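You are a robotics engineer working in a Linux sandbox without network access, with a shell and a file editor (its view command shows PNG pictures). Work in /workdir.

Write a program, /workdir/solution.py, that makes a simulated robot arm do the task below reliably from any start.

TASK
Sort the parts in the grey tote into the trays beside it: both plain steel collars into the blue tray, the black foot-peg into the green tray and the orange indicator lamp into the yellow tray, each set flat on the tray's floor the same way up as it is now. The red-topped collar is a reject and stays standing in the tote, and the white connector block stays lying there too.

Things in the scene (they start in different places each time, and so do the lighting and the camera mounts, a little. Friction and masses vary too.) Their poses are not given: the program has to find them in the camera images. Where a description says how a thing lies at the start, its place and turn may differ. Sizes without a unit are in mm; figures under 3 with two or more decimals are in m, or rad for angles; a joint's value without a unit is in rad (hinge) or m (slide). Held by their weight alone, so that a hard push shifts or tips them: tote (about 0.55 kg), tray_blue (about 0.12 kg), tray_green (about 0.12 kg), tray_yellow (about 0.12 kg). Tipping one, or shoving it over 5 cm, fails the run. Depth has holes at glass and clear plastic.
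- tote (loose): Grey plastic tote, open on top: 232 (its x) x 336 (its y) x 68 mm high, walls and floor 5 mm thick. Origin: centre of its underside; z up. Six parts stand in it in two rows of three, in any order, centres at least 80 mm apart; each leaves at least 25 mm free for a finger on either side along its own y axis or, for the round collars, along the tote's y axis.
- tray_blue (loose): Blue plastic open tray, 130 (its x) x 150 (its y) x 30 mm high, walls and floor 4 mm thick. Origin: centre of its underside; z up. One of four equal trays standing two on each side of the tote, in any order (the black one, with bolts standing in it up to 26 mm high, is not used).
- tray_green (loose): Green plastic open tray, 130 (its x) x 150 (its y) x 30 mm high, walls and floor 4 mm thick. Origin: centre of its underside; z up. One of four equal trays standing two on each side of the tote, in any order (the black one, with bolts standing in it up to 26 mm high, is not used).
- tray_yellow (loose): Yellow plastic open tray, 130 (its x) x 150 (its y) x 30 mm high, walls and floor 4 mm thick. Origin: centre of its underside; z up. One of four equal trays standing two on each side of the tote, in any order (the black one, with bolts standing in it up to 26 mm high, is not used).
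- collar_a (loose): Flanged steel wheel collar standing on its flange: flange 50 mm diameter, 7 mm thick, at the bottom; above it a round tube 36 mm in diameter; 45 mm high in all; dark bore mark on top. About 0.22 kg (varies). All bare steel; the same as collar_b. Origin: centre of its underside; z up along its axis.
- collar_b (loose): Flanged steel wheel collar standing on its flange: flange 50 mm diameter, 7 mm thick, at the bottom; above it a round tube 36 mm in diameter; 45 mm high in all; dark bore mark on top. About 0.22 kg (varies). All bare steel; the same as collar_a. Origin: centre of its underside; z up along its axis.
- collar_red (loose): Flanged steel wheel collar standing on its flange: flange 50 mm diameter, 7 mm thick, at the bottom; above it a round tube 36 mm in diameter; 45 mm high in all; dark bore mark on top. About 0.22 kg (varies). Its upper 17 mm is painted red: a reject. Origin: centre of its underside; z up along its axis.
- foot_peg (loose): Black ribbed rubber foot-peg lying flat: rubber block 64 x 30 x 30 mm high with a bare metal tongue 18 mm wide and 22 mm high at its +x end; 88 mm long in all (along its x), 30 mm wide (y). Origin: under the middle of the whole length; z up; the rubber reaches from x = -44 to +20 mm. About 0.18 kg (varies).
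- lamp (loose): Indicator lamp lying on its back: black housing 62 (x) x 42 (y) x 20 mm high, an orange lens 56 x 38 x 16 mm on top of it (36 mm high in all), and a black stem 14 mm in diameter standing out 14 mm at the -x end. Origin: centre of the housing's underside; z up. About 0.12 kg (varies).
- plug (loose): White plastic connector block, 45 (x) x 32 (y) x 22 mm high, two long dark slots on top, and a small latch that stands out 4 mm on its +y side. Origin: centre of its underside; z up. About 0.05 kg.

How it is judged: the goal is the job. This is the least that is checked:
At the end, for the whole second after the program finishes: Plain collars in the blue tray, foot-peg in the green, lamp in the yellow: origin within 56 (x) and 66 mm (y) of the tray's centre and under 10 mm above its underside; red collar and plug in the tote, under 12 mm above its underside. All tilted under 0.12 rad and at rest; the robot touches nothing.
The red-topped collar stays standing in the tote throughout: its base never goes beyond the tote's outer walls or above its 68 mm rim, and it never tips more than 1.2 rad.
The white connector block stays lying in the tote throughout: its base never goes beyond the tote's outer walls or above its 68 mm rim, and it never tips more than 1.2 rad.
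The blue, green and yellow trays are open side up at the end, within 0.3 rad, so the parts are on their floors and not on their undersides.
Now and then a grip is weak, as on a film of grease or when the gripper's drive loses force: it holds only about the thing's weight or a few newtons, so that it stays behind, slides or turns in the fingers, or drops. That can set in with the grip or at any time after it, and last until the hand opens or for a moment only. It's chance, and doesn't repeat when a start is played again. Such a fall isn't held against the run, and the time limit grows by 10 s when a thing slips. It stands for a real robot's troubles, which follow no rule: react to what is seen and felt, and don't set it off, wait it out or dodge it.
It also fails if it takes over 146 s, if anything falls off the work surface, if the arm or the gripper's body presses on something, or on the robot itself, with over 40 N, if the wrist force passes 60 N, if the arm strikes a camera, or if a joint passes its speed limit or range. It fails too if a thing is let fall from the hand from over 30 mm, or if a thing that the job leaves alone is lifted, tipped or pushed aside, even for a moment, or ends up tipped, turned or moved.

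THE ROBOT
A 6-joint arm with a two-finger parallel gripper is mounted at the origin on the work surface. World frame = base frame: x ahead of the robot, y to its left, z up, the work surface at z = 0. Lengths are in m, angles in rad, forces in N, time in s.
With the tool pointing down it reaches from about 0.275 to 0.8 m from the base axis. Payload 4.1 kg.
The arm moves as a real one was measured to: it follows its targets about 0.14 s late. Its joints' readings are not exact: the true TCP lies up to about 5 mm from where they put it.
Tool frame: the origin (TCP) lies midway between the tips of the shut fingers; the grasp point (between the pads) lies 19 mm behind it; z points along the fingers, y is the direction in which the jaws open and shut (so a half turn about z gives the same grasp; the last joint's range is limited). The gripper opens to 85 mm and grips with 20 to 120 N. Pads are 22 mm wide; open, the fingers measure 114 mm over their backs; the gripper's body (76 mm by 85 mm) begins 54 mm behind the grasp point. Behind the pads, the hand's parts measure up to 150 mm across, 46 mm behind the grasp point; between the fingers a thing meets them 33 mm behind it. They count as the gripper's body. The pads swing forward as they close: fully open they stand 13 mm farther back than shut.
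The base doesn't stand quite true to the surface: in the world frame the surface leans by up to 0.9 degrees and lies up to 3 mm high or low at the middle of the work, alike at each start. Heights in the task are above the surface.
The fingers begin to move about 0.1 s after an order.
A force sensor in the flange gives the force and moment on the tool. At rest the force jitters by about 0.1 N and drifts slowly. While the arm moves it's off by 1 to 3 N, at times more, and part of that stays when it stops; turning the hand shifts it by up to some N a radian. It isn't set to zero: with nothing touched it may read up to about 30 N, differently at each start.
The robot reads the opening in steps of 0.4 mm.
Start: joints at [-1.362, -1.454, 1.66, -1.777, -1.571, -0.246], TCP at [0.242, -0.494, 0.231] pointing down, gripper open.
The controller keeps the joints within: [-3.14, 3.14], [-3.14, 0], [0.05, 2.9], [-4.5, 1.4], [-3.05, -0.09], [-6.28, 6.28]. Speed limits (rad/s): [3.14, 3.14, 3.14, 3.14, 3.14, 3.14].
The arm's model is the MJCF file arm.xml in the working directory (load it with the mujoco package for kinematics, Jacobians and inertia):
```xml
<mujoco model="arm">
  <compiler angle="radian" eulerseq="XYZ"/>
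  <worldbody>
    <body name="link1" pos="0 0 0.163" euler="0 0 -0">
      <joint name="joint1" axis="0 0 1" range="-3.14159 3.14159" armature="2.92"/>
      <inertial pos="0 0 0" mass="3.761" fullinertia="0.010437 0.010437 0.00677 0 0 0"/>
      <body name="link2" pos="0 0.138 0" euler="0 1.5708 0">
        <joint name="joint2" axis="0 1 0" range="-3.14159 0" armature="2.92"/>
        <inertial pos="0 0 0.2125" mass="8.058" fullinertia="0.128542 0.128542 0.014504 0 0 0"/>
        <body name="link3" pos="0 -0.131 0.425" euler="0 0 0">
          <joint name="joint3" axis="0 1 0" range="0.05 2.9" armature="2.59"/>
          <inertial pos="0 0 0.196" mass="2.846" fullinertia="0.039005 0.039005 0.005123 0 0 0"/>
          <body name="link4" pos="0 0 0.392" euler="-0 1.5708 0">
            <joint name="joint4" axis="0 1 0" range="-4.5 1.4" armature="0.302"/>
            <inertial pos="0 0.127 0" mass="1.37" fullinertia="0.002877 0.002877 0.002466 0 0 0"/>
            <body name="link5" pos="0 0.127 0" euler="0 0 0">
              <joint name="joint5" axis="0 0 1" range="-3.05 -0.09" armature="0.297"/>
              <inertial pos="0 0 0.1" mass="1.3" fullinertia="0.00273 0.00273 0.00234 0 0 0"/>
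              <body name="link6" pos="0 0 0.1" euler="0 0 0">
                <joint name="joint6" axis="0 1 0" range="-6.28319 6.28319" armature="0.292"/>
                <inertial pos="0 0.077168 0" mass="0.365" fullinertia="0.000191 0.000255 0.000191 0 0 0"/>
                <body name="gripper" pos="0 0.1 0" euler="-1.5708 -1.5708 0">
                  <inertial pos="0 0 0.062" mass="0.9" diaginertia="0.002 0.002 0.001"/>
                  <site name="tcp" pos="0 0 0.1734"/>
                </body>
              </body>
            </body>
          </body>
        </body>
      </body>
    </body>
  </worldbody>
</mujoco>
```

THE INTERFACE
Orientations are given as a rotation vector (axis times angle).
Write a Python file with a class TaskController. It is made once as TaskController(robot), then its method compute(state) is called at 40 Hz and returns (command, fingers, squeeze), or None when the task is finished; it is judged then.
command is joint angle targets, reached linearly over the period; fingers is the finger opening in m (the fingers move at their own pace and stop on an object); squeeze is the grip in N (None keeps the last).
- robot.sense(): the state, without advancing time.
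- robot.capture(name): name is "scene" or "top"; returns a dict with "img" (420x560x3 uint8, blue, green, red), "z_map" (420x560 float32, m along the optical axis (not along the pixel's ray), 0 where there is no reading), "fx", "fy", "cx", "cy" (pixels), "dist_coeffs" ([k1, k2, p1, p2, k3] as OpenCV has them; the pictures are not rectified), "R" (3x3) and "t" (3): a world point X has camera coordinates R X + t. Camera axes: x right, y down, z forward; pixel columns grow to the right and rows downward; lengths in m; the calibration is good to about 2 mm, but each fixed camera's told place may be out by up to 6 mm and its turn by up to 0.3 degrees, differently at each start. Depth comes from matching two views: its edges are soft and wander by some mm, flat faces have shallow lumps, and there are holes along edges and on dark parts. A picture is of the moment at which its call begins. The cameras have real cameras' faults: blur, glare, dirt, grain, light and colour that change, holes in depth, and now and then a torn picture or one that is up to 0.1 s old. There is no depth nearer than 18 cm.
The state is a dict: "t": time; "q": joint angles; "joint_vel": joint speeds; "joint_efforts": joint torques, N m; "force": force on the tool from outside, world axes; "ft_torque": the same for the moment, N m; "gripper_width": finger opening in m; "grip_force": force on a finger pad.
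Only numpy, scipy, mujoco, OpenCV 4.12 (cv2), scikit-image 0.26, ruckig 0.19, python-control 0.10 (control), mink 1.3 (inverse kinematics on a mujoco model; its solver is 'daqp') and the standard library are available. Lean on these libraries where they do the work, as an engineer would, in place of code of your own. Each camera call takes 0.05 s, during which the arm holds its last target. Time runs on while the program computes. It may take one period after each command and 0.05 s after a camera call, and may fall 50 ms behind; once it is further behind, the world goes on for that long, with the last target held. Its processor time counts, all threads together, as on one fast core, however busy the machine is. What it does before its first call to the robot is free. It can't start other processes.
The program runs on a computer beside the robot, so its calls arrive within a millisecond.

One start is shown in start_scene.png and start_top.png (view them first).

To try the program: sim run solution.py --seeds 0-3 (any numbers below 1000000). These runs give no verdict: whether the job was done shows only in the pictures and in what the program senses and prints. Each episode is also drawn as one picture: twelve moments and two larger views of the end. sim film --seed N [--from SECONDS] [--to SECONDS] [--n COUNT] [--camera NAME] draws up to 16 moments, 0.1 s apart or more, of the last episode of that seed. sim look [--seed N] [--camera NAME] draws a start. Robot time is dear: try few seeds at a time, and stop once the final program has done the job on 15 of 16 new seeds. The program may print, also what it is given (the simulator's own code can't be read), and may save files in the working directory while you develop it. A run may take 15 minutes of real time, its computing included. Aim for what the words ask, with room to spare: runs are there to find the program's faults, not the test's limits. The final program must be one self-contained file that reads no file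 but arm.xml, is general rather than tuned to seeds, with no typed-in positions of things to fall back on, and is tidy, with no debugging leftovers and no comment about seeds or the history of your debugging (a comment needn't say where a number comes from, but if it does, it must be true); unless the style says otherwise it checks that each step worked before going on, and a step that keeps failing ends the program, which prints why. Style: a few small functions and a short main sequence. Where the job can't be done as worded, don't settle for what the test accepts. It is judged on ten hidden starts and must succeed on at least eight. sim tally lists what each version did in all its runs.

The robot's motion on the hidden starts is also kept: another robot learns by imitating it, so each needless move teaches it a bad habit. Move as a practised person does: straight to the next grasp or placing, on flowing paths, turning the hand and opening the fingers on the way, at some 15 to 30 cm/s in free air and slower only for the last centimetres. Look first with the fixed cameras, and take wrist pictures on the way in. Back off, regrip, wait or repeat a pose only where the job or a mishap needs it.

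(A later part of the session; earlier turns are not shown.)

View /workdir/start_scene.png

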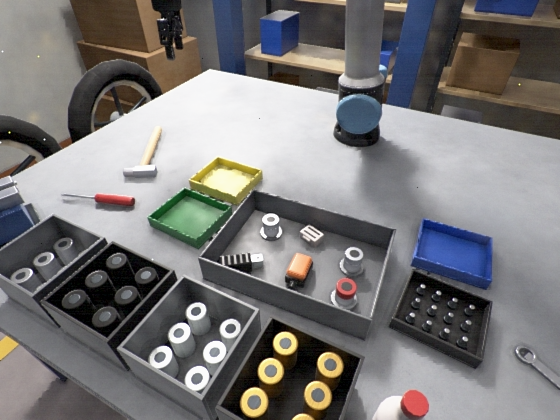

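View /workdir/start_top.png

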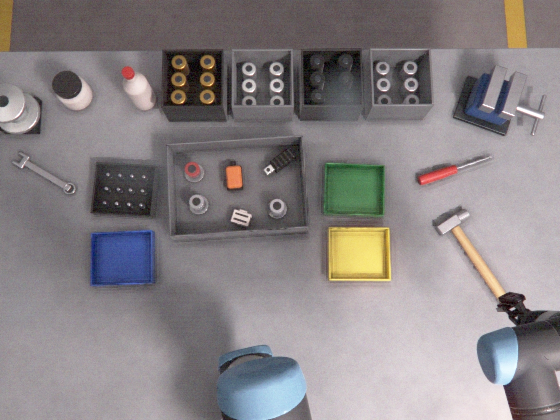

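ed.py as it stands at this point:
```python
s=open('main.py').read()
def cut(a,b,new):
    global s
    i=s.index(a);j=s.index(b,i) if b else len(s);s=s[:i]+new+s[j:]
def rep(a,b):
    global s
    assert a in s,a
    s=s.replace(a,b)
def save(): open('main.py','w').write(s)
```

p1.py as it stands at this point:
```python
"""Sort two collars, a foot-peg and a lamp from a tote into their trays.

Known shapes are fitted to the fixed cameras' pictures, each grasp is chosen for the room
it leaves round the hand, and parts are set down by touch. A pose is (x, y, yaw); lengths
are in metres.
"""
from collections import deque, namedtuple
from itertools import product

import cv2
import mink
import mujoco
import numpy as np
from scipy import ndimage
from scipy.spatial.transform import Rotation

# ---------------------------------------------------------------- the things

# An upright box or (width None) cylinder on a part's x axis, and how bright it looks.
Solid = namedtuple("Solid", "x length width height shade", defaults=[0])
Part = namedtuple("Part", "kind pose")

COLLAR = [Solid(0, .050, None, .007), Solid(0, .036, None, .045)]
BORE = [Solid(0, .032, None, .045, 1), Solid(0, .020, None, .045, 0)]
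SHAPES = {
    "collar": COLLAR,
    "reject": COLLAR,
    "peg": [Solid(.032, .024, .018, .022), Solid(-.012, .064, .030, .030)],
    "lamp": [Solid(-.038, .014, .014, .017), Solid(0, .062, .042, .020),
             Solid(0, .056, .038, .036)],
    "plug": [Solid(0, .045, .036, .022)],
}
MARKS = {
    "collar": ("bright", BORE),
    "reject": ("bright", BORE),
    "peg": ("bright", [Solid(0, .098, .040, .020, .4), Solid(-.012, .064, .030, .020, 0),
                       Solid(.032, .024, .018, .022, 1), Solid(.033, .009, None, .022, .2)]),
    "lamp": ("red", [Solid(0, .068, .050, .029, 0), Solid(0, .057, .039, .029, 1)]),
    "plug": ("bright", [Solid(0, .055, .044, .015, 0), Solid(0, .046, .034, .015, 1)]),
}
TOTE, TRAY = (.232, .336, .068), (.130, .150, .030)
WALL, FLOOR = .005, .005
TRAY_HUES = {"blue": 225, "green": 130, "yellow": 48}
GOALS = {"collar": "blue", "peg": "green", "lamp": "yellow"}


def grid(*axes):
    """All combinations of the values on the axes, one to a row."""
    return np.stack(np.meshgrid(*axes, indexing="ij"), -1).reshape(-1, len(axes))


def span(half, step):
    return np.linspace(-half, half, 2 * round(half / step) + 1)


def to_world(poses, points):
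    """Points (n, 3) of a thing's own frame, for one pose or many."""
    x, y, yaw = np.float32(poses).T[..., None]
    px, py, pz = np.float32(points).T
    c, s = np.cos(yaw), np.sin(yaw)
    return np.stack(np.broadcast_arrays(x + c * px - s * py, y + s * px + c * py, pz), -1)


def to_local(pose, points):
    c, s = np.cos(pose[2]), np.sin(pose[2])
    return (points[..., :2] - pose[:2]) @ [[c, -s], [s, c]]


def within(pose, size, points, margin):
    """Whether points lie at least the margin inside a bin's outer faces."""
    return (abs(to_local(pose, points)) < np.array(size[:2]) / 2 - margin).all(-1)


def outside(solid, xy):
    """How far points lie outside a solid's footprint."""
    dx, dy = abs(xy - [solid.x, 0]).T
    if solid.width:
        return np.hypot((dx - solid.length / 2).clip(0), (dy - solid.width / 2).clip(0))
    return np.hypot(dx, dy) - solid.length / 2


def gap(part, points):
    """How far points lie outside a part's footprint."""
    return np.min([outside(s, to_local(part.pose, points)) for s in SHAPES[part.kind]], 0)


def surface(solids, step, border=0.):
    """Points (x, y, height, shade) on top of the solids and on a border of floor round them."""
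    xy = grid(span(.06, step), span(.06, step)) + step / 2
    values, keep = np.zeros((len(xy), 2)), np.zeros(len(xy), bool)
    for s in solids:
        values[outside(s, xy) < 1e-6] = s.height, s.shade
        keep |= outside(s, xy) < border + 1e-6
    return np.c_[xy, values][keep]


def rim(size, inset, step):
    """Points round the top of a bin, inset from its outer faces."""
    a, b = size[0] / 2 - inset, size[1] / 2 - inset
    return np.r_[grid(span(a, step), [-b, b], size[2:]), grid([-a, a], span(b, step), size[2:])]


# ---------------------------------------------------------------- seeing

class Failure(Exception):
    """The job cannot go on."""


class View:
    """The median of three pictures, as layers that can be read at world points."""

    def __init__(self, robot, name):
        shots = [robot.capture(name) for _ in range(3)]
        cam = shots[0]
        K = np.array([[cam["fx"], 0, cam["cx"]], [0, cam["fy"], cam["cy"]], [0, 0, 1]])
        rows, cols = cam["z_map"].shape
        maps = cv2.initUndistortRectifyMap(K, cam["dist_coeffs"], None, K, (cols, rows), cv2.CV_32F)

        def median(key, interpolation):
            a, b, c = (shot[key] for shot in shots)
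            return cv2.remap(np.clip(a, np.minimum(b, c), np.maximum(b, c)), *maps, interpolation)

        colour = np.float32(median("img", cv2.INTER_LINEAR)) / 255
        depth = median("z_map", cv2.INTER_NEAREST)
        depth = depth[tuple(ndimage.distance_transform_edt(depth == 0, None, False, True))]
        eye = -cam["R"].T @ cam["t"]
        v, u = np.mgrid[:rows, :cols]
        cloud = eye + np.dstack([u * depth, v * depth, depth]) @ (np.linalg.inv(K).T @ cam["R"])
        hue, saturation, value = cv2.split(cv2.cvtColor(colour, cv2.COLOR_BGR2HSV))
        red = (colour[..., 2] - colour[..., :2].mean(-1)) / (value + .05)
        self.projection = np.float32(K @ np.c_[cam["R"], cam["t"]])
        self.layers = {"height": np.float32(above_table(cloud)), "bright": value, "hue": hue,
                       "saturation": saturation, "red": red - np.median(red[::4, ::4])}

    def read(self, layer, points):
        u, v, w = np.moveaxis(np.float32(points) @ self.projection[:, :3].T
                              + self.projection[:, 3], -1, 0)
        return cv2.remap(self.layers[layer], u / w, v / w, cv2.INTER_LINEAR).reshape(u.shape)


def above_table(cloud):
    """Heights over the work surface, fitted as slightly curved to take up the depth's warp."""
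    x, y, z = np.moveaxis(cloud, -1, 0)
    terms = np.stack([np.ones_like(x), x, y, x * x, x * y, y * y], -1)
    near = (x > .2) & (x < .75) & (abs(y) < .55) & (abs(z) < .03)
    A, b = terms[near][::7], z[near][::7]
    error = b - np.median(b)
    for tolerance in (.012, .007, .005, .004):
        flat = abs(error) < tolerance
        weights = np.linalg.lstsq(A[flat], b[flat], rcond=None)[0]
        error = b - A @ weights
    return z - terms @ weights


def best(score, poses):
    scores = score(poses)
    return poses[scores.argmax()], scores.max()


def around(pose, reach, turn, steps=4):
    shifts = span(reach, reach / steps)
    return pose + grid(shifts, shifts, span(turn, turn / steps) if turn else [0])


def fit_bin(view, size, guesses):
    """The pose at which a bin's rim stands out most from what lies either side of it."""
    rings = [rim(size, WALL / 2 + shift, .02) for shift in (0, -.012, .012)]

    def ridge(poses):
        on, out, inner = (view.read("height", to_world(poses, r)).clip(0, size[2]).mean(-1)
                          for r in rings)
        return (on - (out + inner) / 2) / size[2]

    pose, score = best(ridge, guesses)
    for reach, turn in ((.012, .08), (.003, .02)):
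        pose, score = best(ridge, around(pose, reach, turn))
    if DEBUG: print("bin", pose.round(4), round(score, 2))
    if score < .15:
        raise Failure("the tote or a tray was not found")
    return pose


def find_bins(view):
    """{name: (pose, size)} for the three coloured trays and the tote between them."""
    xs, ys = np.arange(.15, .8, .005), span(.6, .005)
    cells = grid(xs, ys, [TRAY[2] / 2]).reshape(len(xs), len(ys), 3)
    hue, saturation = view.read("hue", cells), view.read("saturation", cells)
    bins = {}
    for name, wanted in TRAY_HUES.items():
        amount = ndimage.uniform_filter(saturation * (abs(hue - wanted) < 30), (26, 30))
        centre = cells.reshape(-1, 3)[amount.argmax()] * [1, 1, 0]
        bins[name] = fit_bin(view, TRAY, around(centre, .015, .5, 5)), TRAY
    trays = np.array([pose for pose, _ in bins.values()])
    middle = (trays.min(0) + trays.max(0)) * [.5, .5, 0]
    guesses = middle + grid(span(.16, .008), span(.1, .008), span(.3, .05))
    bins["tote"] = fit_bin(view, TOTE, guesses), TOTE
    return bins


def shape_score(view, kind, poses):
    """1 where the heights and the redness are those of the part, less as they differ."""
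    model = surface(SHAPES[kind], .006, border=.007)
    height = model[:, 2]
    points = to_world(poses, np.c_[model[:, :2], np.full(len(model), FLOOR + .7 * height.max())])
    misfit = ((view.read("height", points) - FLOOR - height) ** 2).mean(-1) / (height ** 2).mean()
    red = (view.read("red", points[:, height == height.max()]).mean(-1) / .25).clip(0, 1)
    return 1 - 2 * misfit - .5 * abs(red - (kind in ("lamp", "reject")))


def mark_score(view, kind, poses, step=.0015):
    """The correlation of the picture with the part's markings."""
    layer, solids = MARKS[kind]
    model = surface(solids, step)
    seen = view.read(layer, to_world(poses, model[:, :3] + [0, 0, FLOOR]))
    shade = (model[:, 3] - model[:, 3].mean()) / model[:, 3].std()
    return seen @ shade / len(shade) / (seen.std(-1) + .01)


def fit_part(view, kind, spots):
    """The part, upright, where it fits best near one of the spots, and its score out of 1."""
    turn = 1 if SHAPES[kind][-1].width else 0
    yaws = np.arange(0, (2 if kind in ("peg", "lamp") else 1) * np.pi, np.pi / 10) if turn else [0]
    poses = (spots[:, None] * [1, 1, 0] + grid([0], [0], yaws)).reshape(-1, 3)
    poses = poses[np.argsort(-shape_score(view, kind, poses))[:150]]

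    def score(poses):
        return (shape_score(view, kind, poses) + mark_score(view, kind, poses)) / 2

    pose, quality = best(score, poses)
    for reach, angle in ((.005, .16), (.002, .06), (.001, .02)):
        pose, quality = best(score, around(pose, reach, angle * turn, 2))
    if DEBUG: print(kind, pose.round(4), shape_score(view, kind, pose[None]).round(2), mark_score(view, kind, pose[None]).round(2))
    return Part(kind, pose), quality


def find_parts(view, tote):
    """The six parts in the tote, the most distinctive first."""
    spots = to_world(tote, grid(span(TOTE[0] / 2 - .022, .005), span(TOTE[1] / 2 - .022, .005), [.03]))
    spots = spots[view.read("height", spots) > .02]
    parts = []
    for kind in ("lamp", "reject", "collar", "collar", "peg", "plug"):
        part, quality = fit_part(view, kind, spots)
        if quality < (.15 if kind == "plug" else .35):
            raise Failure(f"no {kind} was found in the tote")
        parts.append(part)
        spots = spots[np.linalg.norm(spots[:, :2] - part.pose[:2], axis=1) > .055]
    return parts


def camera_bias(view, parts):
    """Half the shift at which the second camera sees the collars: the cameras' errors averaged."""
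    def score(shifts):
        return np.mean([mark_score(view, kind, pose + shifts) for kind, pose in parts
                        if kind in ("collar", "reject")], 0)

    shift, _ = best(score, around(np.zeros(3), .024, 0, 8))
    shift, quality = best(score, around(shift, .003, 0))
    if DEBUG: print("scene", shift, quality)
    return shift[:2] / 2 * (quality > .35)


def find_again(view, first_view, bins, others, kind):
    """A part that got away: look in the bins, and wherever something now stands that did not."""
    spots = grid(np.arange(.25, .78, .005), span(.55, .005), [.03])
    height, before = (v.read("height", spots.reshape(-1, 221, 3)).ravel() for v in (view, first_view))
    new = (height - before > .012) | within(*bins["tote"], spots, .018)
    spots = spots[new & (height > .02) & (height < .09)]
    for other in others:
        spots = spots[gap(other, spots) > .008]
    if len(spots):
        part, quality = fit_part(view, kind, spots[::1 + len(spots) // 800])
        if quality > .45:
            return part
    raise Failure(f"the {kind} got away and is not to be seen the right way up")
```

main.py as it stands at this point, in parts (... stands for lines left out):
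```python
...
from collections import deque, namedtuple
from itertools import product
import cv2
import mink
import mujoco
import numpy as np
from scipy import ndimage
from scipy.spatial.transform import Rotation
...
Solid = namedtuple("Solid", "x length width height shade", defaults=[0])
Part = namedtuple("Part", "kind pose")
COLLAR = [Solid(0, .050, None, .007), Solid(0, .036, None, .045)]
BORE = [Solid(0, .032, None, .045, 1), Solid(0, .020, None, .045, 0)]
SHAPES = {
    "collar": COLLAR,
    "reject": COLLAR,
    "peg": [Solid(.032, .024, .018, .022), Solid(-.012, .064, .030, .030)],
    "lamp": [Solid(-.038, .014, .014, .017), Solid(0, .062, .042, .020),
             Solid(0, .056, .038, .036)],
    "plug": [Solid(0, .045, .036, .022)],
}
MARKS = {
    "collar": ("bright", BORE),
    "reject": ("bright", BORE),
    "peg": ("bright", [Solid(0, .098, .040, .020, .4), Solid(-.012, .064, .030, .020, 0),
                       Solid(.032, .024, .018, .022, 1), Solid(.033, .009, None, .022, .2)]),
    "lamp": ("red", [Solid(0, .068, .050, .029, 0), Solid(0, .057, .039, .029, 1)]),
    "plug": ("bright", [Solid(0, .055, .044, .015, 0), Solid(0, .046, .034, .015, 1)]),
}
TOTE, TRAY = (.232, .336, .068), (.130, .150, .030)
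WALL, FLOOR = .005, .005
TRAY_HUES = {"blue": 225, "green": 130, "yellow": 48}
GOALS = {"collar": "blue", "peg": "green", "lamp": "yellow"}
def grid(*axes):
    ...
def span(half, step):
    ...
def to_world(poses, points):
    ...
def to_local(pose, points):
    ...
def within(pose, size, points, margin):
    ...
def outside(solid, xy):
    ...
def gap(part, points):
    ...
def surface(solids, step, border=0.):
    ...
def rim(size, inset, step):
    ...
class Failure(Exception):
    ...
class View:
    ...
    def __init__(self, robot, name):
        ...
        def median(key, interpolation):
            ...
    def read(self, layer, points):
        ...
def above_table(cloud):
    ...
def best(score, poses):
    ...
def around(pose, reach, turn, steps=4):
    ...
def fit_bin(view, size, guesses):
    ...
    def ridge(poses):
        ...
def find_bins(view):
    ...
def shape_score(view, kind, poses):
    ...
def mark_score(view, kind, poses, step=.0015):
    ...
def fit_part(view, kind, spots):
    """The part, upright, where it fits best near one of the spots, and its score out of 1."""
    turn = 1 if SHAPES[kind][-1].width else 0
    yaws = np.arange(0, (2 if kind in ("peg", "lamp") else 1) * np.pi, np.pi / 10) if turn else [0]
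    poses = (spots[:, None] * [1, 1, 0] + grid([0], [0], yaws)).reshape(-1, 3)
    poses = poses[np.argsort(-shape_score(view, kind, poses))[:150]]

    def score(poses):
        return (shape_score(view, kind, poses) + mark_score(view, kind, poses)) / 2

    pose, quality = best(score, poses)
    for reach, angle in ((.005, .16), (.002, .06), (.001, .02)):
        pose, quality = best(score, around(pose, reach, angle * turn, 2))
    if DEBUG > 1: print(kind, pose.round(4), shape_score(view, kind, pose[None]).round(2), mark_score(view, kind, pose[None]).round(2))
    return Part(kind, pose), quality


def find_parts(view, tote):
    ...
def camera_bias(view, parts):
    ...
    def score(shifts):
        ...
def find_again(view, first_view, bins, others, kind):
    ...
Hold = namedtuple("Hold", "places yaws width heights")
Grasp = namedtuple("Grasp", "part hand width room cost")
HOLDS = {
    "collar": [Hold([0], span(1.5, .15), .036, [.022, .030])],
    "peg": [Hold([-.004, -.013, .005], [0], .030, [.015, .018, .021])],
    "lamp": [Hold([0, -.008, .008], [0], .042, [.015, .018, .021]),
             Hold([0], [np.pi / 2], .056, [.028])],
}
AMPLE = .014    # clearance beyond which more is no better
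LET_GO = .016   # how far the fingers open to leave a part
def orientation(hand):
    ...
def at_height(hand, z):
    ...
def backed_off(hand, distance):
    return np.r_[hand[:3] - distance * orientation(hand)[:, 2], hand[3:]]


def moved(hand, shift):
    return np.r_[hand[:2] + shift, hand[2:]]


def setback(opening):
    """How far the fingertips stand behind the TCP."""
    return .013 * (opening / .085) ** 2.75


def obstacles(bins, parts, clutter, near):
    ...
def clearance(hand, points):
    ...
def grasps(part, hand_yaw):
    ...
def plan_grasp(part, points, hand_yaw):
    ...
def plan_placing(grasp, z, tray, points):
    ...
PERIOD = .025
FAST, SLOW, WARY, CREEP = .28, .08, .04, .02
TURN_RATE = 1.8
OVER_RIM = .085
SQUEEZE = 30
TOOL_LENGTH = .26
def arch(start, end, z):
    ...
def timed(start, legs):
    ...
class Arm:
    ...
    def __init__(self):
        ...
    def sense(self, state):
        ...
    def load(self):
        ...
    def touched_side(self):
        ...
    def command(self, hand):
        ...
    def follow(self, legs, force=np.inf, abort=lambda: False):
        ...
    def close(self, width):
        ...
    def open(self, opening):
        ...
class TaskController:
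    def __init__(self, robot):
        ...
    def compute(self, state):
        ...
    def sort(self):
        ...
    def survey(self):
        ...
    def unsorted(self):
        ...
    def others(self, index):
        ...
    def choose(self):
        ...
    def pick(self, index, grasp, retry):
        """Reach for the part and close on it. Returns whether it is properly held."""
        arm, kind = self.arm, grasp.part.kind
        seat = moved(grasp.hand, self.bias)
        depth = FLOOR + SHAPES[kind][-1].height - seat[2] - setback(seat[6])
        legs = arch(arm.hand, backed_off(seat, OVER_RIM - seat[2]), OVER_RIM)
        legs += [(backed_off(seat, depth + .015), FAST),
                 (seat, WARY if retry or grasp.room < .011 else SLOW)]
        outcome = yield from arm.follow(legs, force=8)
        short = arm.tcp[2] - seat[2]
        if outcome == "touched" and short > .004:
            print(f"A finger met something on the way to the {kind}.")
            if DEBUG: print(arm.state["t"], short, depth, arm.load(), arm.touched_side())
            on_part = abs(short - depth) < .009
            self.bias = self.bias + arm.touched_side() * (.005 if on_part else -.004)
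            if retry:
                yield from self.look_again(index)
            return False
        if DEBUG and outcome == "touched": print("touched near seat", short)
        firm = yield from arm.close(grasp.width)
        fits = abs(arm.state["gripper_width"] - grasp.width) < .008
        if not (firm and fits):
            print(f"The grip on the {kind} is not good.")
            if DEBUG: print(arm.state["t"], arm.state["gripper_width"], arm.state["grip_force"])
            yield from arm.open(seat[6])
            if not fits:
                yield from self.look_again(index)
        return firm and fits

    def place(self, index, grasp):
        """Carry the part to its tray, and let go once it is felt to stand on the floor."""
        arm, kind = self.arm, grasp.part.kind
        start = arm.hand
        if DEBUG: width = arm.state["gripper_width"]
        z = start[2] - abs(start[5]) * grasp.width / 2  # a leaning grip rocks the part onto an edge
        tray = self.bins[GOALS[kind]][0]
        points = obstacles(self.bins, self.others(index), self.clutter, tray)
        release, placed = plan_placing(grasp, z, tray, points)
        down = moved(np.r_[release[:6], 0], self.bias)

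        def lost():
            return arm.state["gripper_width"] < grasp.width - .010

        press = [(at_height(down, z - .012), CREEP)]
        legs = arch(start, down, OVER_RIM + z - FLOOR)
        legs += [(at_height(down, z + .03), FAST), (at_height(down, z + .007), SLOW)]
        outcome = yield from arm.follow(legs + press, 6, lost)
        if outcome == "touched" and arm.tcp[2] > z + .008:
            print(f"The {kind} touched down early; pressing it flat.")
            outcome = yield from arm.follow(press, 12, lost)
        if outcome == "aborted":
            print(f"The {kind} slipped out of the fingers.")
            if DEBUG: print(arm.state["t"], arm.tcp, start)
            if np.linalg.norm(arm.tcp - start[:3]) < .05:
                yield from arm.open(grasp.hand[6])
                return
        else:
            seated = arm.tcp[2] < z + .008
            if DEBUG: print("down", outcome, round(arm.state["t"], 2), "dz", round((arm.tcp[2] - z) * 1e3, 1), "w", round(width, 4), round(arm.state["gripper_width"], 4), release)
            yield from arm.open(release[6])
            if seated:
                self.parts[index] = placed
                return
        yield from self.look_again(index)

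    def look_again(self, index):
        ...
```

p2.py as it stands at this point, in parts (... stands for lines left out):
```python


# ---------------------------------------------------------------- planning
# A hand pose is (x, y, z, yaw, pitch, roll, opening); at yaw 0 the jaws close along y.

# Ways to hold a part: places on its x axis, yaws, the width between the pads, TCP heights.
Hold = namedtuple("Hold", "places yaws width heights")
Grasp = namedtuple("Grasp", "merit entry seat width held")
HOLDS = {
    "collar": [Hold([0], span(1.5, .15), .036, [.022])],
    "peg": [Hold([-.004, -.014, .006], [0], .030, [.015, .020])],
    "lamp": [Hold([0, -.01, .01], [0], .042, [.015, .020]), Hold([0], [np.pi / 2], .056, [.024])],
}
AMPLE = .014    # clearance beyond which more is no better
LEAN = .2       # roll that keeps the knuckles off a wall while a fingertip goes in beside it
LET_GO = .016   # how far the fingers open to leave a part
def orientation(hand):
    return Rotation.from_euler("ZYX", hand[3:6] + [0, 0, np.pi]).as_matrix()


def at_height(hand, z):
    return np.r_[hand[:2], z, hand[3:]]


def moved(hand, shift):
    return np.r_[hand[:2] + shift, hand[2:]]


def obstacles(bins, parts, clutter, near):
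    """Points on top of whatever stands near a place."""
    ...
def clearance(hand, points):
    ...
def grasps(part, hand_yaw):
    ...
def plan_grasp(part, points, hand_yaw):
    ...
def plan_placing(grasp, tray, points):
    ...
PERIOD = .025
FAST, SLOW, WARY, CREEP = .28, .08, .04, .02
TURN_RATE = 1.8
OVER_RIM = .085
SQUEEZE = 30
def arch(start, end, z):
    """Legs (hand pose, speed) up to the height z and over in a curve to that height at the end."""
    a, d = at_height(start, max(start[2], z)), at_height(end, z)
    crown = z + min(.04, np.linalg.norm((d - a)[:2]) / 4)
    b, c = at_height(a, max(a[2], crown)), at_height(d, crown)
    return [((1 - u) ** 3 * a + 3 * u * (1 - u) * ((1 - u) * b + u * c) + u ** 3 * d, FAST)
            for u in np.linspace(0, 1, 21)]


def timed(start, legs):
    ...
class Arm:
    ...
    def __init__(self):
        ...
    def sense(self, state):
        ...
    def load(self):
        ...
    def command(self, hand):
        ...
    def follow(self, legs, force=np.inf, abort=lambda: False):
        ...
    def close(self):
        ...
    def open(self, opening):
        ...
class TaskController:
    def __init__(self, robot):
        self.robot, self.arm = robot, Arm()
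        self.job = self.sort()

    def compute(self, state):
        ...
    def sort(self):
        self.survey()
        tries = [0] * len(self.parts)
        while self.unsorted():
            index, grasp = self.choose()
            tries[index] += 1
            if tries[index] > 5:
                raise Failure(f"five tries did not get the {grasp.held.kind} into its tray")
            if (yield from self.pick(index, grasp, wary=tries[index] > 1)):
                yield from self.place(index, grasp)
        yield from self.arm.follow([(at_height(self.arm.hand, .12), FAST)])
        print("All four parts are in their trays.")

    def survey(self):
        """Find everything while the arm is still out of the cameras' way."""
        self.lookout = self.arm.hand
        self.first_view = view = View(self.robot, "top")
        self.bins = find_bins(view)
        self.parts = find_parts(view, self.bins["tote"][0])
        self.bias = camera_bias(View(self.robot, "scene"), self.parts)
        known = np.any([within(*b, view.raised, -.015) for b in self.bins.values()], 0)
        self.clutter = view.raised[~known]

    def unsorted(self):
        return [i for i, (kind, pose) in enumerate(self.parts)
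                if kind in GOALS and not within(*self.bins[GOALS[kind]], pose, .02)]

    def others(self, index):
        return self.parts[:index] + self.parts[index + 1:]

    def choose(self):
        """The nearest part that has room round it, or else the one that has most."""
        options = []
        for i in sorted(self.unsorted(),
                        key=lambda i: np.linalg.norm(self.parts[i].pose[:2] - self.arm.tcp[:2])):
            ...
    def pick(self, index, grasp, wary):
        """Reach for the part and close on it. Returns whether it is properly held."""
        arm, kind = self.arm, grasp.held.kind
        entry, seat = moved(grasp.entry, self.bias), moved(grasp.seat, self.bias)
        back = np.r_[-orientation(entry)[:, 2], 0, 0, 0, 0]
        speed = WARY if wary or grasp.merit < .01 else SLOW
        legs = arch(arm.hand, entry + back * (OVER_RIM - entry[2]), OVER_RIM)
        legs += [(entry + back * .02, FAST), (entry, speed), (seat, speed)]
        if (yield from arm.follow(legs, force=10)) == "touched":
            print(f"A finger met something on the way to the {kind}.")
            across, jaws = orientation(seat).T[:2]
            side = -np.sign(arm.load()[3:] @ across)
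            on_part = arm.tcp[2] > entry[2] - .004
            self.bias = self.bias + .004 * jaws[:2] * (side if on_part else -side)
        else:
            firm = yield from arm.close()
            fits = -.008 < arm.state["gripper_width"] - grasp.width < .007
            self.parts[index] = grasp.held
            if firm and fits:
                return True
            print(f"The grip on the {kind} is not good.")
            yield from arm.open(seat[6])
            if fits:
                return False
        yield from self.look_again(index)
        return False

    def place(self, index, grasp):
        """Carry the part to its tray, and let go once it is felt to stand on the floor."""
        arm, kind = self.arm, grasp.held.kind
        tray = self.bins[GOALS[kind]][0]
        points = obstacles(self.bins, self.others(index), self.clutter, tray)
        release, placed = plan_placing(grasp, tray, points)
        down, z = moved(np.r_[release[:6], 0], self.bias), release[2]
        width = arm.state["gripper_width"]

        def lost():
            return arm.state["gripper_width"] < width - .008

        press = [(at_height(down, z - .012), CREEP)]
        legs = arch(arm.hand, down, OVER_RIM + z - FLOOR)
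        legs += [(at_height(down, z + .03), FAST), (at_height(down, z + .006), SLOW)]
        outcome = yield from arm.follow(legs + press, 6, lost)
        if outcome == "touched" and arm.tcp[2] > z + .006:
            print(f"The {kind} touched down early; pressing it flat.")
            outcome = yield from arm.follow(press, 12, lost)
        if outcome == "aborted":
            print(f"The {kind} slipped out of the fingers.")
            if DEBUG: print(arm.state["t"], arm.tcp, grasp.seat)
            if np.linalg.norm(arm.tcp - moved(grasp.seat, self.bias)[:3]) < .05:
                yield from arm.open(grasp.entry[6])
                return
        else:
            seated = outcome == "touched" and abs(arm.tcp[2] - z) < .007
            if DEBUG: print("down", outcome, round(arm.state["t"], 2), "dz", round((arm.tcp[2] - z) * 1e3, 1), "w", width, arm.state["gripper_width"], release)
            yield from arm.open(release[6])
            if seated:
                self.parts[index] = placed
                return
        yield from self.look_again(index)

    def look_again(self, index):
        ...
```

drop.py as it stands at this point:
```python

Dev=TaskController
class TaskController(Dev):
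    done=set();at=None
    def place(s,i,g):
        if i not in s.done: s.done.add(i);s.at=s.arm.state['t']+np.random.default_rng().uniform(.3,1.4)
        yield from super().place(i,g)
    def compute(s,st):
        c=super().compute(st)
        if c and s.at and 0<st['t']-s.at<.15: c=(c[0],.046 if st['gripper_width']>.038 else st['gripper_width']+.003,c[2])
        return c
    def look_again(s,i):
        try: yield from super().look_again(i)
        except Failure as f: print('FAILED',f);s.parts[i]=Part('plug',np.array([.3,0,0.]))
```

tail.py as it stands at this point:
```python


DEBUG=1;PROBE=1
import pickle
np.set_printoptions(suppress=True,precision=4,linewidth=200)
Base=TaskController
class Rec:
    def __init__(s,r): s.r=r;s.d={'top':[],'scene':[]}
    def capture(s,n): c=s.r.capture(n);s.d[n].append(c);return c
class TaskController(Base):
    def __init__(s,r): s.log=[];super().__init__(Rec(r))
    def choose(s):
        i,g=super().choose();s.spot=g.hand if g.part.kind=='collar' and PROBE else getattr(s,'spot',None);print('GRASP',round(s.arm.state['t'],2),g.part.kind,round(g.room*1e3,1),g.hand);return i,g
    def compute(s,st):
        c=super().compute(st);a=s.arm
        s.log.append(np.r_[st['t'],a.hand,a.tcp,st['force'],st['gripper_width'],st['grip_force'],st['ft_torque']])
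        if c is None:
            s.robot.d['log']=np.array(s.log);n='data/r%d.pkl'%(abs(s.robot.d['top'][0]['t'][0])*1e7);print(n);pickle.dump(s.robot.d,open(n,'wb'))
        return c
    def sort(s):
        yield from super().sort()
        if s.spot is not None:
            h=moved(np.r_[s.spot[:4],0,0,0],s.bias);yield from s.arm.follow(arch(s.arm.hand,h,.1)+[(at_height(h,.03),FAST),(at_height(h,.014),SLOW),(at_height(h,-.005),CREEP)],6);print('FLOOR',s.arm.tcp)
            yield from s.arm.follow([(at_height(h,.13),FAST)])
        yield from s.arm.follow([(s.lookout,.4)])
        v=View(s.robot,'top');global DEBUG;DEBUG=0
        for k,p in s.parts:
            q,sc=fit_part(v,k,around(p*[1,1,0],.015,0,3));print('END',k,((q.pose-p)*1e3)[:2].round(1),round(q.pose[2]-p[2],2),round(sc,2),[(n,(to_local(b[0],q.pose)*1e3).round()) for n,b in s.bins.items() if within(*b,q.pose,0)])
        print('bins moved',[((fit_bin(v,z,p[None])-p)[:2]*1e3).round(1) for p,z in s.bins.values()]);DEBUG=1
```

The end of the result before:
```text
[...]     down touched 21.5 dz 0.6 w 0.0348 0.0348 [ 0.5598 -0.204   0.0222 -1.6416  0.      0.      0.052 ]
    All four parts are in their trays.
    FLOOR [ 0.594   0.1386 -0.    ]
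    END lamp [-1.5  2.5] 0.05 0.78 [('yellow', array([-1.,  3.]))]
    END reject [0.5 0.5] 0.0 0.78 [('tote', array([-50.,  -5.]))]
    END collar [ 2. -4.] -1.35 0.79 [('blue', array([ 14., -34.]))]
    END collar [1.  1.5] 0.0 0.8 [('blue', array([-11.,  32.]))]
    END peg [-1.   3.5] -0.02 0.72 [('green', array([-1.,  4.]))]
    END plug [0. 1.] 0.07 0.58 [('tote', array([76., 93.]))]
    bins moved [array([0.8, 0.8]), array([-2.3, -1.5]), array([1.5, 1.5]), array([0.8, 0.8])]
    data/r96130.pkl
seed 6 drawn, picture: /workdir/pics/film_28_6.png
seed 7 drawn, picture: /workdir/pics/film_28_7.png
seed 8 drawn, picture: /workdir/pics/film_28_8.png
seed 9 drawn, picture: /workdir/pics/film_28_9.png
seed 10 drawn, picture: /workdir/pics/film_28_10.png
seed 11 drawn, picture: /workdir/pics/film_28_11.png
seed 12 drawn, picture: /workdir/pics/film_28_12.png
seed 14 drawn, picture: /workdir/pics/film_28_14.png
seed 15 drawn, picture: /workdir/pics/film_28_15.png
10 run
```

```bash
cd /workdir; cat > c3.py <<'E'
import pickle,main
from main import *
main.DEBUG=0
class R:
    def __init__(s,l): s.l=iter(l)
    def capture(s,n): return next(s.l)
rows=[]
fb=main.fit_bin
def spy(v,size,g):
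    print(size,g.mean(0).round(3));p=fb(v,size,g);print(p.round(3));return p
main.fit_bin=spy
for n in(69469,70680):
    d=pickle.load(open(f'data/r{n}.pkl','rb'));v=View(R(d['top'][-3:]),'top')
    try: find_bins(v)
    except Failure as f: print(f)
    rows.append(np.hstack([d['top'][-1]['img'],cv2.applyColorMap(np.clip((v.layers['height']+.01)/.09*255,0,255).astype('u1'),cv2.COLORMAP_TURBO)]))
cv2.imwrite('pics/a.png',cv2.resize(np.vstack(rows),None,fx=1.6,fy=1.6))
E
python3 c3.py
```

View /workdir/pics/a.png

```text
(0.13, 0.15, 0.03) [ 0.15 -0.6   0.  ]
[ 0.148 -0.606 -0.055]
(0.13, 0.15, 0.03) [ 0.555 -0.18   0.   ]
[ 0.546 -0.178 -0.045]
(0.13, 0.15, 0.03) [0.535 0.415 0.   ]
[ 0.532  0.406 -0.03 ]
(0.232, 0.336, 0.068) [ 0.347 -0.1   -0.   ]
the tote or a tray was not found
(0.13, 0.15, 0.03) [ 0.42 -0.26  0.  ]
[ 0.417 -0.261 -0.06 ]
(0.13, 0.15, 0.03) [ 0.62 -0.26  0.  ]
[ 0.616 -0.258 -0.04 ]
(0.13, 0.15, 0.03) [0.425 0.32  0.   ]
[ 0.422  0.317 -0.08 ]
(0.232, 0.336, 0.068) [ 0.517  0.028 -0.   ]
[0.594 0.017 0.045]
```

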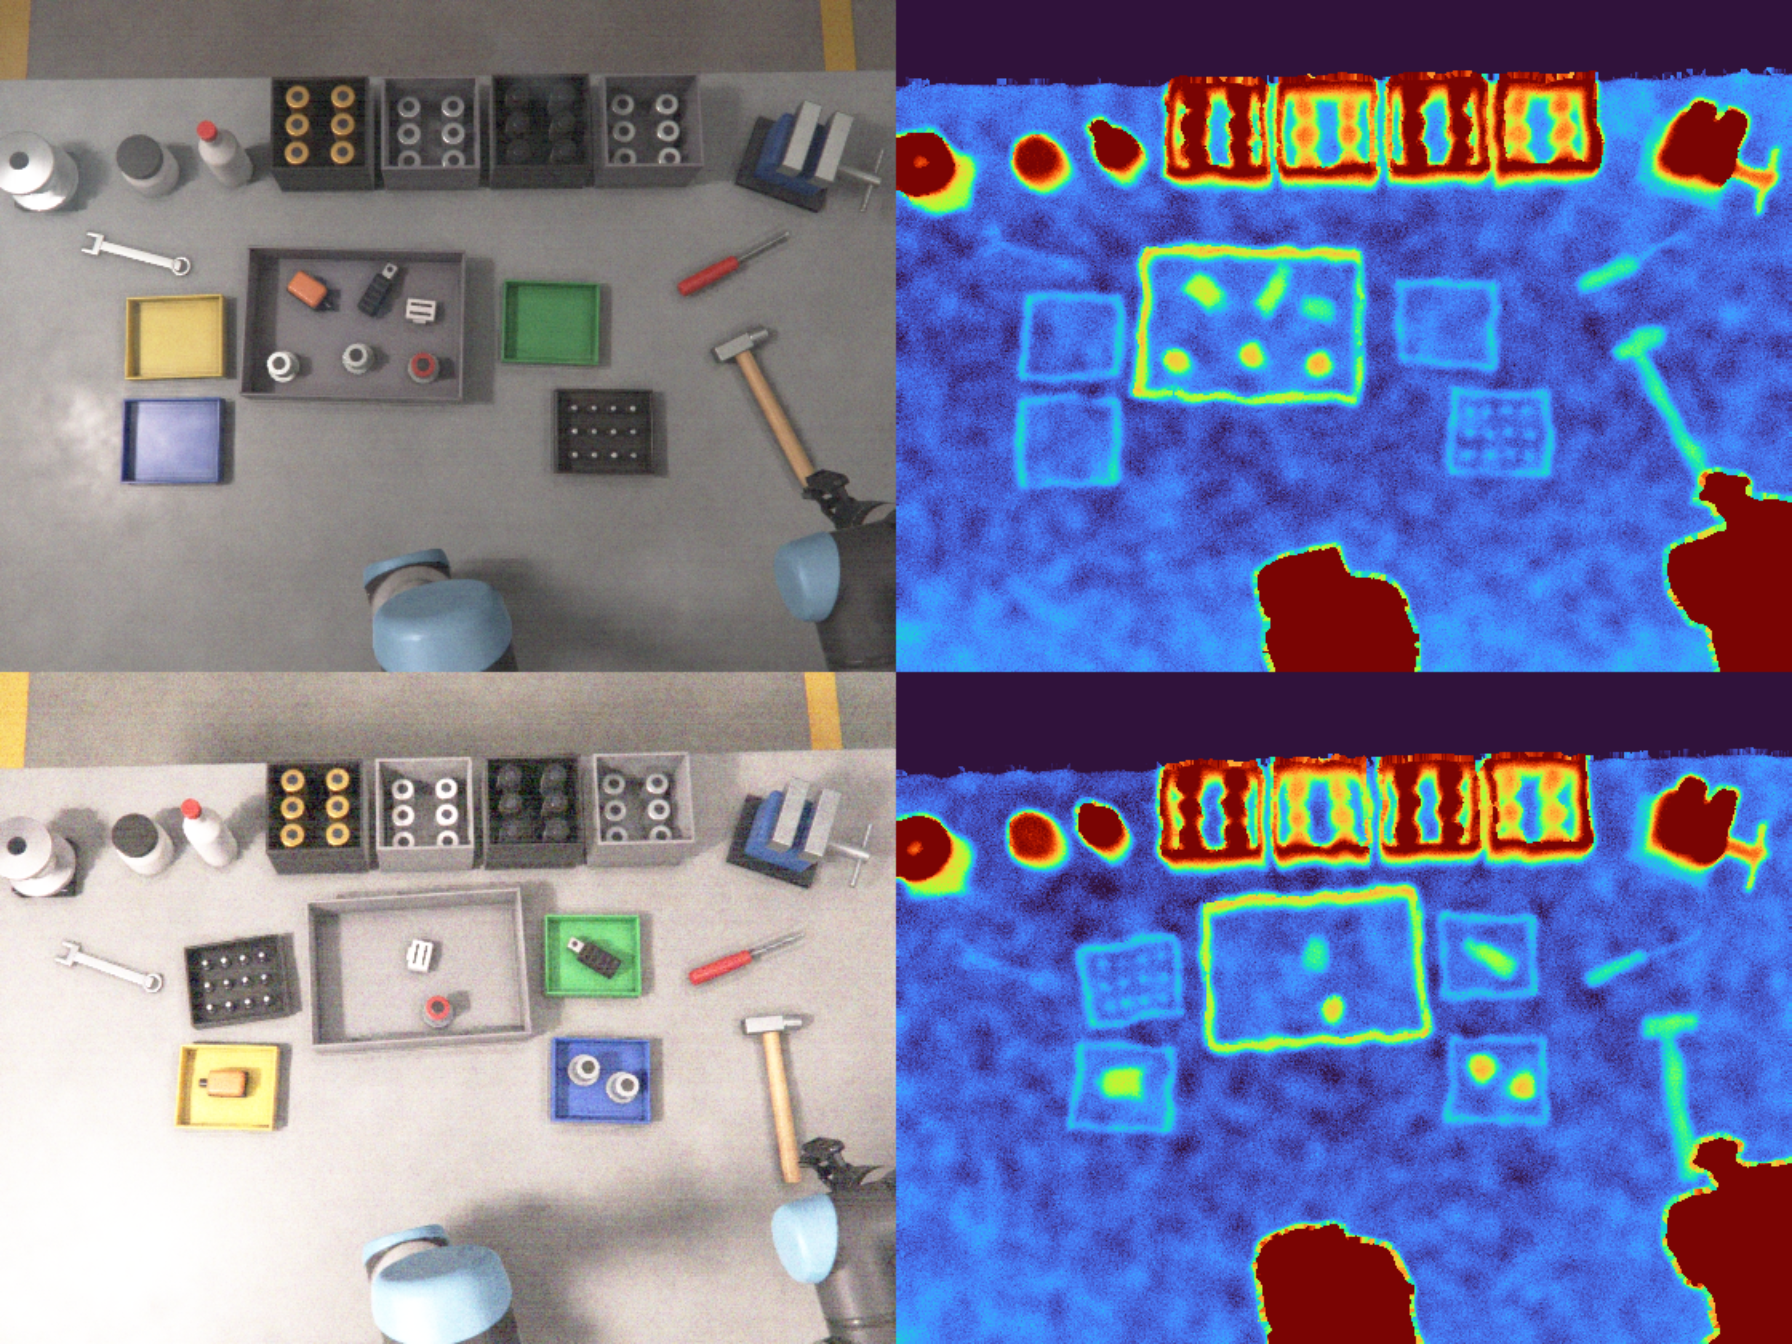

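```bash
cd /workdir; python3 - <<'E'
from ed import *
rep('''        depth = median("z_map"''','''        grey = np.median(colour[::4, ::4], (0, 1))
        colour *= grey.mean() / grey
        depth = median("z_map"''')
rep('colour[..., :2].mean(-1)','colour[..., 1]')
rep('"red": red - np.median(red[::4, ::4])','"red": red')
cut('        on, out, inner = (','    pose, score = best(ridge, guesses)','''        on, outer, inner = (view.read("height", to_world(poses, r)) / size[2] for r in rings)
        return 1 - abs(on - 1).mean(-1) - (abs(outer).mean(-1) + abs(inner).mean(-1)) / 2

''')
rep('    if score < .15:','    if DEBUG > 1: print("bin", round(score, 2), end=" ")\n    if score < .12:')
rep('''    hue, saturation = view.read("hue", cells), view.read("saturation", cells)
''','''    hue = view.read("hue", cells)
    vivid = view.read("saturation", cells).clip(0, .4) * (view.read("height", cells) < TRAY[2])
''')
rep('saturation * (abs(hue - wanted) < 30), (26, 30))','vivid * (abs(hue - wanted) < 30), (26, 30), mode="constant")')
rep('around(centre, .015, .5, 5)','around(centre, .024, .5, 6)')
rep('span(.1, .008)','span(.12, .008)')
rep('/ .25).clip','/ .2).clip')
rep('''    "lamp": ("red"''','''    "peg hole": ("bright", [Solid(.033, .016, .014, .022, 1), Solid(.033, .009, None, .022, 0)]),
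    "lamp": ("red"''')
cut('    if DEBUG > 1: print(kind, pose','def camera_bias','''    return Part(kind, pose)


def is_upright(view, part):
    """Whether the part has the shape and shows the markings of its top side."""
    shape = shape_score(view, part.kind, part.pose[None])[0]
    marks = "peg hole" if part.kind == "peg" else part.kind
    if DEBUG > 1: print(part.kind, "%.2f %.2f" % (shape, mark_score(view, marks, around(part.pose, .002, 0)).max()), end=" | ")
    return shape > .15 and mark_score(view, marks, around(part.pose, .002, 0)).max() > .5


def find_parts(view, first_view, tote):
    """The six parts: in the tote, or wherever something now stands that did not at first."""
    spots = grid(np.arange(.25, .78, .005), span(.55, .005), [.03])
    height, before = view.read("height", spots), first_view.read("height", spots)
    possible = (height - before > .012) | within(*tote, spots, .022)
    spots = spots[possible & (height > .018) & (height < .065)]
    parts = []
    for kind in ("lamp", "reject", "collar", "collar", "peg", "plug"):
        if not len(spots):
            raise Failure(f"no {kind} is to be seen")
        part = fit_part(view, kind, spots[::1 + len(spots) // 1200])
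        if kind in GOALS and not is_upright(view, part):
            raise Failure(f"a {kind} is missing or has tipped over")
        parts.append(part)
        spots = spots[gap(part, spots) > .01]
    return parts


''')
rep(' near one of the spots, and its score out of 1.',' near one of the spots.')
rep('pose, quality = best(score, poses)','pose, _ = best(score, poses)')
rep('pose, quality = best(score, around(pose','pose, _ = best(score, around(pose')
cut('def find_again','# ---------------------------------------------------------------- planning','')
cut('def moved(hand','def setback','''def for_arm(hand, bias):
    """A hand pose in the top camera's terms, as the arm must be told it.

    The surface's height and lean in the arm's own readings were measured by touch.
    """
    return np.r_[hand[:2] + bias, hand[2] - .003 - .017 * (hand[0] - .5), hand[3:]]


''')
rep('moved(grasp.hand, self.bias)','for_arm(grasp.hand, self.bias)')
rep('.height - seat[2] - setback','.height - grasp.hand[2] - setback')
cut('        z = start[2] - abs(start[5])','        def lost','''        tray = self.bins[GOALS[kind]][0]
        points = obstacles(self.bins, self.others(index), self.clutter, tray)
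        rise = start[2] - for_arm(grasp.hand, self.bias)[2]
        release, placed = plan_placing(grasp, grasp.hand[2] + rise, tray, points)
        down = for_arm(np.r_[release[:6], 0], self.bias)
        z = down[2]

''')
cut('    def survey(self)','    def unsorted','''    def survey(self):
        """Find the bins and the parts, with fresh pictures if need be."""
        for looks_left in (2, 1, 0):
            view = View(self.robot, "top")
            try:
                self.bins = find_bins(view)
                self.parts = find_parts(view, self.first_view or view, self.bins["tote"])
                break
            except Failure:
                if not looks_left:
                    raise
        self.first_view = self.first_view or view
        known = [within(*b, view.raised, -.015) for b in self.bins.values()]
        known += [gap(part, view.raised) < .015 for part in self.parts]
        self.clutter = view.raised[~np.any(known, 0)]

''')
rep('''        self.survey()
        tries''','''        self.lookout = self.arm.hand
        self.survey()
        self.bias = camera_bias(View(self.robot, "scene"), self.parts)
        tries''')
rep('''        self.job = self.sort()''','''        self.first_view = self.bins = self.parts = self.clutter = self.bias = self.lookout = None
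        self.job = self.sort()''')
cut('    def look_again',None,'''    def look_again(self):
        """After a mishap, clear the top camera's view and find where things are now."""
        yield from self.arm.follow(arch(self.arm.hand, self.lookout, OVER_RIM))
        self.survey()
''')
rep('look_again(index)','look_again()')
cut('    a, d = at_height(start','    return [((1 - u)','''    a, d = (at_height(hand, max(hand[2], z)) for hand in (start, end))
    crown = z + min(.035, np.linalg.norm((d - a)[:2]) / 4)
    b, c = (at_height(hand, max(hand[2], crown)) for hand in (a, d))
''')
rep('up to the height z and over in a curve to that height at the end.','up to at least the height z, and over in a curve to above the end.')
save()
t=open('tail.py').read().replace('PROBE=1','PROBE=0').replace('moved(','for_arm(').replace("q,sc=fit_part(v,k,around(p*[1,1,0],.015,0,3));","q=fit_part(v,k,around(p*[1,1,0],.015,0,3));sc=int(is_upright(v,q));")
open('tail.py','w').write(t)
E
cat > t2.py <<'E'
import pickle,main,glob,time
from main import *
main.DEBUG=2
class R:
    def __init__(s,l): s.l=iter(l)
    def capture(s,n): return next(s.l)
up=main.is_upright
main.is_upright=lambda v,p: up(v,p) or print('**NO**',end=' ') or True
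for n in sorted(glob.glob('data/r*.pkl')):
    T=pickle.load(open(n,'rb'))['top'];f=None
    for i in range(0,min(len(T),15),3):
        v=View(R(T[i:i+3]),'top');f=f or v;print(n[5:-4],i//3,end=' ')
        try: b=find_bins(v);find_parts(v,f,b['tote'])
        except Failure as e: print(e)
        B=np.array([p for p,_ in b.values()]);B0=B if i==0 else B0;print(round(abs(B-B0)[:,:2].max()*1e3))
E
python3 t2.py
```

```text
r117202 0 bin 0.23 bin 0.29 bin 0.23 bin 0.34 lamp 0.81 0.86 | collar 0.66 0.87 | collar 0.62 0.87 | peg 0.61 0.83 | 0
r117202 1 bin 0.24 bin 0.23 bin 0.27 bin 0.35 lamp 0.83 0.86 | collar 0.67 0.87 | collar 0.68 0.87 | peg 0.66 0.01 | **NO** 2
r117202 2 bin 0.21 bin 0.26 bin 0.24 bin 0.34 lamp 0.84 0.87 | collar 0.67 0.87 | collar 0.23 0.30 | **NO** peg 0.59 -0.18 | **NO** 3
r117202 3 bin 0.19 bin 0.26 bin 0.25 bin 0.36 lamp 0.80 0.86 | collar 0.26 0.29 | **NO** collar 0.32 0.27 | **NO** peg 0.57 -0.18 | **NO** 2
r117202 4 bin 0.16 bin 0.25 bin 0.23 bin 0.34 lamp 0.83 0.87 | collar 0.28 0.27 | **NO** collar 0.22 0.26 | **NO** peg 0.57 -0.17 | **NO** 3
r137339 0 bin 0.27 bin 0.24 bin 0.31 bin 0.36 lamp 0.68 0.79 | collar 0.65 0.87 | collar 0.56 0.87 | peg 0.51 0.83 | 0
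r137339 1 bin 0.28 bin 0.27 bin 0.29 bin 0.34 lamp 0.67 0.79 | collar 0.64 0.87 | collar 0.03 0.40 | **NO** peg 0.22 0.09 | **NO** 3
r137339 2 bin 0.26 bin 0.27 bin 0.3 bin 0.37 lamp 0.73 0.78 | collar 0.61 0.87 | collar 0.02 0.41 | **NO** peg 0.17 0.01 | **NO** 3
r137339 3 bin 0.25 bin 0.26 bin 0.33 bin 0.33 lamp 0.76 0.78 | collar 0.59 0.86 | collar 0.17 0.38 | **NO** peg 0.04 -0.05 | **NO** 3
r137339 4 bin 0.26 bin 0.24 bin 0.32 bin 0.35 lamp 0.75 0.81 | collar 0.58 0.86 | collar 0.20 0.35 | **NO** peg 0.07 -0.20 | **NO** 3
r174575 0 bin 0.29 bin 0.34 bin 0.28 bin 0.35 lamp 0.76 0.81 | collar 0.68 0.89 | collar 0.73 0.89 | peg 0.65 0.84 | 0
r174575 1 bin 0.28 bin 0.33 bin 0.28 bin 0.34 lamp 0.86 0.83 | collar 0.78 0.87 | collar 0.64 0.87 | peg 0.51 0.84 | 1
r175946 0 bin 0.34 bin 0.26 bin 0.32 bin 0.36 lamp 0.73 0.83 | collar 0.68 0.88 | collar 0.61 0.87 | peg 0.64 0.83 | 0
r175946 1 bin 0.32 bin 0.26 bin 0.33 bin 0.36 lamp 0.74 0.83 | collar 0.68 0.87 | collar 0.21 0.23 | **NO** peg 0.35 -0.05 | **NO** 2
r175946 2 bin 0.36 bin 0.27 bin 0.34 bin 0.37 lamp 0.78 0.83 | collar 0.20 0.31 | **NO** collar 0.27 0.08 | **NO** peg 0.13 0.04 | **NO** 2
r175946 3 bin 0.34 bin 0.25 bin 0.33 bin 0.38 lamp 0.74 0.83 | collar 0.37 0.27 | **NO** collar 0.18 0.32 | **NO** peg 0.43 0.15 | **NO** 3
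r175946 4 bin 0.36 bin 0.26 bin 0.28 bin 0.36 lamp 0.83 0.46 | **NO** collar 0.39 0.33 | **NO** collar 0.18 0.33 | **NO** peg 0.21 0.11 | **NO** 3
r243834 0 bin 0.28 bin 0.24 bin 0.3 bin 0.37 lamp 0.75 0.83 | collar 0.60 0.87 | collar 0.66 0.88 | peg 0.68 0.84 | 0
r243834 1 bin 0.27 bin 0.26 bin 0.28 bin 0.41 lamp 0.71 0.83 | collar 0.69 0.89 | collar 0.68 0.89 | peg 0.71 0.81 | 2
r255393 0 bin 0.27 bin 0.27 bin 0.26 bin 0.37 lamp 0.53 0.82 | collar 0.70 0.89 | collar 0.71 0.89 | peg 0.66 0.84 | 0
r255393 1 bin 0.28 bin 0.26 bin 0.26 bin 0.37 lamp 0.75 0.79 | collar 0.73 0.89 | collar 0.66 0.89 | peg 0.68 0.85 | 3
r29551 0 bin 0.24 bin 0.22 bin 0.26 bin 0.39 lamp 0.69 0.82 | collar 0.74 0.89 | collar 0.73 0.89 | peg 0.46 0.84 | 0
r29551 1 bin 0.22 bin 0.23 bin 0.25 bin 0.37 lamp 0.43 0.67 | collar 0.74 0.87 | collar 0.71 0.87 | peg 0.72 0.82 | 2
r343993 0 bin 0.29 bin 0.23 bin 0.29 bin 0.41 lamp 0.69 0.84 | collar 0.67 0.88 | collar 0.65 0.87 | peg 0.67 0.83 | 0
r343993 1 bin 0.3 bin 0.25 bin 0.3 bin 0.41 lamp 0.69 0.83 | collar 0.59 0.88 | collar 0.42 0.88 | peg 0.58 0.85 | 2
r345535 0 bin 0.26 bin 0.29 bin 0.28 bin 0.44 lamp 0.73 0.85 | collar 0.71 0.87 | collar 0.72 0.87 | peg 0.66 0.82 | 0
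r345535 1 bin 0.27 bin 0.26 bin 0.26 bin 0.43 lamp 0.70 0.77 | collar 0.62 0.89 | collar 0.71 0.88 | peg 0.74 0.77 | 2
r347795 0 bin 0.26 bin 0.26 bin 0.3 bin 0.38 lamp 0.85 0.85 | collar 0.78 0.88 | collar 0.78 0.89 | peg 0.30 0.84 | 0
r347795 1 bin 0.27 bin 0.26 bin 0.27 bin 0.37 lamp 0.82 0.83 | collar 0.75 0.87 | collar 0.76 0.88 | peg 0.67 0.83 | 2
r411054 0 bin 0.32 bin 0.2 bin 0.28 bin 0.37 lamp 0.84 0.86 | collar 0.71 0.87 | collar 0.63 0.88 | peg 0.56 0.83 | 0
r411054 1 bin 0.28 bin 0.21 bin 0.28 bin 0.39 lamp 0.65 0.85 | collar 0.77 0.89 | collar 0.66 0.88 | peg 0.59 0.81 | 1
r41545 0 bin 0.26 bin 0.31 bin 0.29 bin 0.32 lamp 0.72 0.84 | collar 0.73 0.88 | collar 0.76 0.89 | peg 0.43 0.83 | 0
r41545 1 bin 0.28 bin 0.31 bin 0.26 bin 0.33 lamp 0.72 0.86 | collar 0.77 0.88 | collar 0.72 0.88 | peg 0.72 0.83 | 2
r497914 0 bin 0.28 bin 0.28 bin 0.3 bin 0.39 lamp 0.74 0.87 | collar 0.63 0.88 | collar 0.67 0.87 | peg 0.12 0.84 | **NO** 0
r497914 1 bin 0.25 bin 0.28 bin 0.32 bin 0.38 lamp 0.79 0.85 | collar 0.73 0.86 | collar 0.66 0.86 | peg 0.75 0.83 | 2
r69469 0 bin 0.29 bin 0.27 bin 0.27 bin 0.37 lamp 0.79 0.86 | collar 0.74 0.88 | collar 0.64 0.89 | peg 0.67 0.80 | 0
r70680 0 bin 0.27 bin 0.31 bin 0.27 bin 0.33 lamp 0.53 0.41 | **NO** collar 0.79 0.89 | collar 0.76 0.89 | peg 0.51 0.85 | 0
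r70680 1 bin 0.24 bin 0.27 bin 0.29 bin 0.36 lamp 0.56 0.17 | **NO** collar 0.82 0.90 | collar 0.76 0.90 | peg 0.70 0.84 | 3
r96130 0 bin 0.27 bin 0.3 bin 0.26 bin 0.4 lamp 0.76 0.83 | collar 0.73 0.90 | collar 0.64 0.90 | peg 0.56 0.84 | 0
r96130 1 bin 0.26 bin 0.3 bin 0.3 bin 0.4 lamp 0.77 0.84 | collar 0.70 0.90 | collar 0.69 0.89 | peg 0.64 0.78 | 5
```

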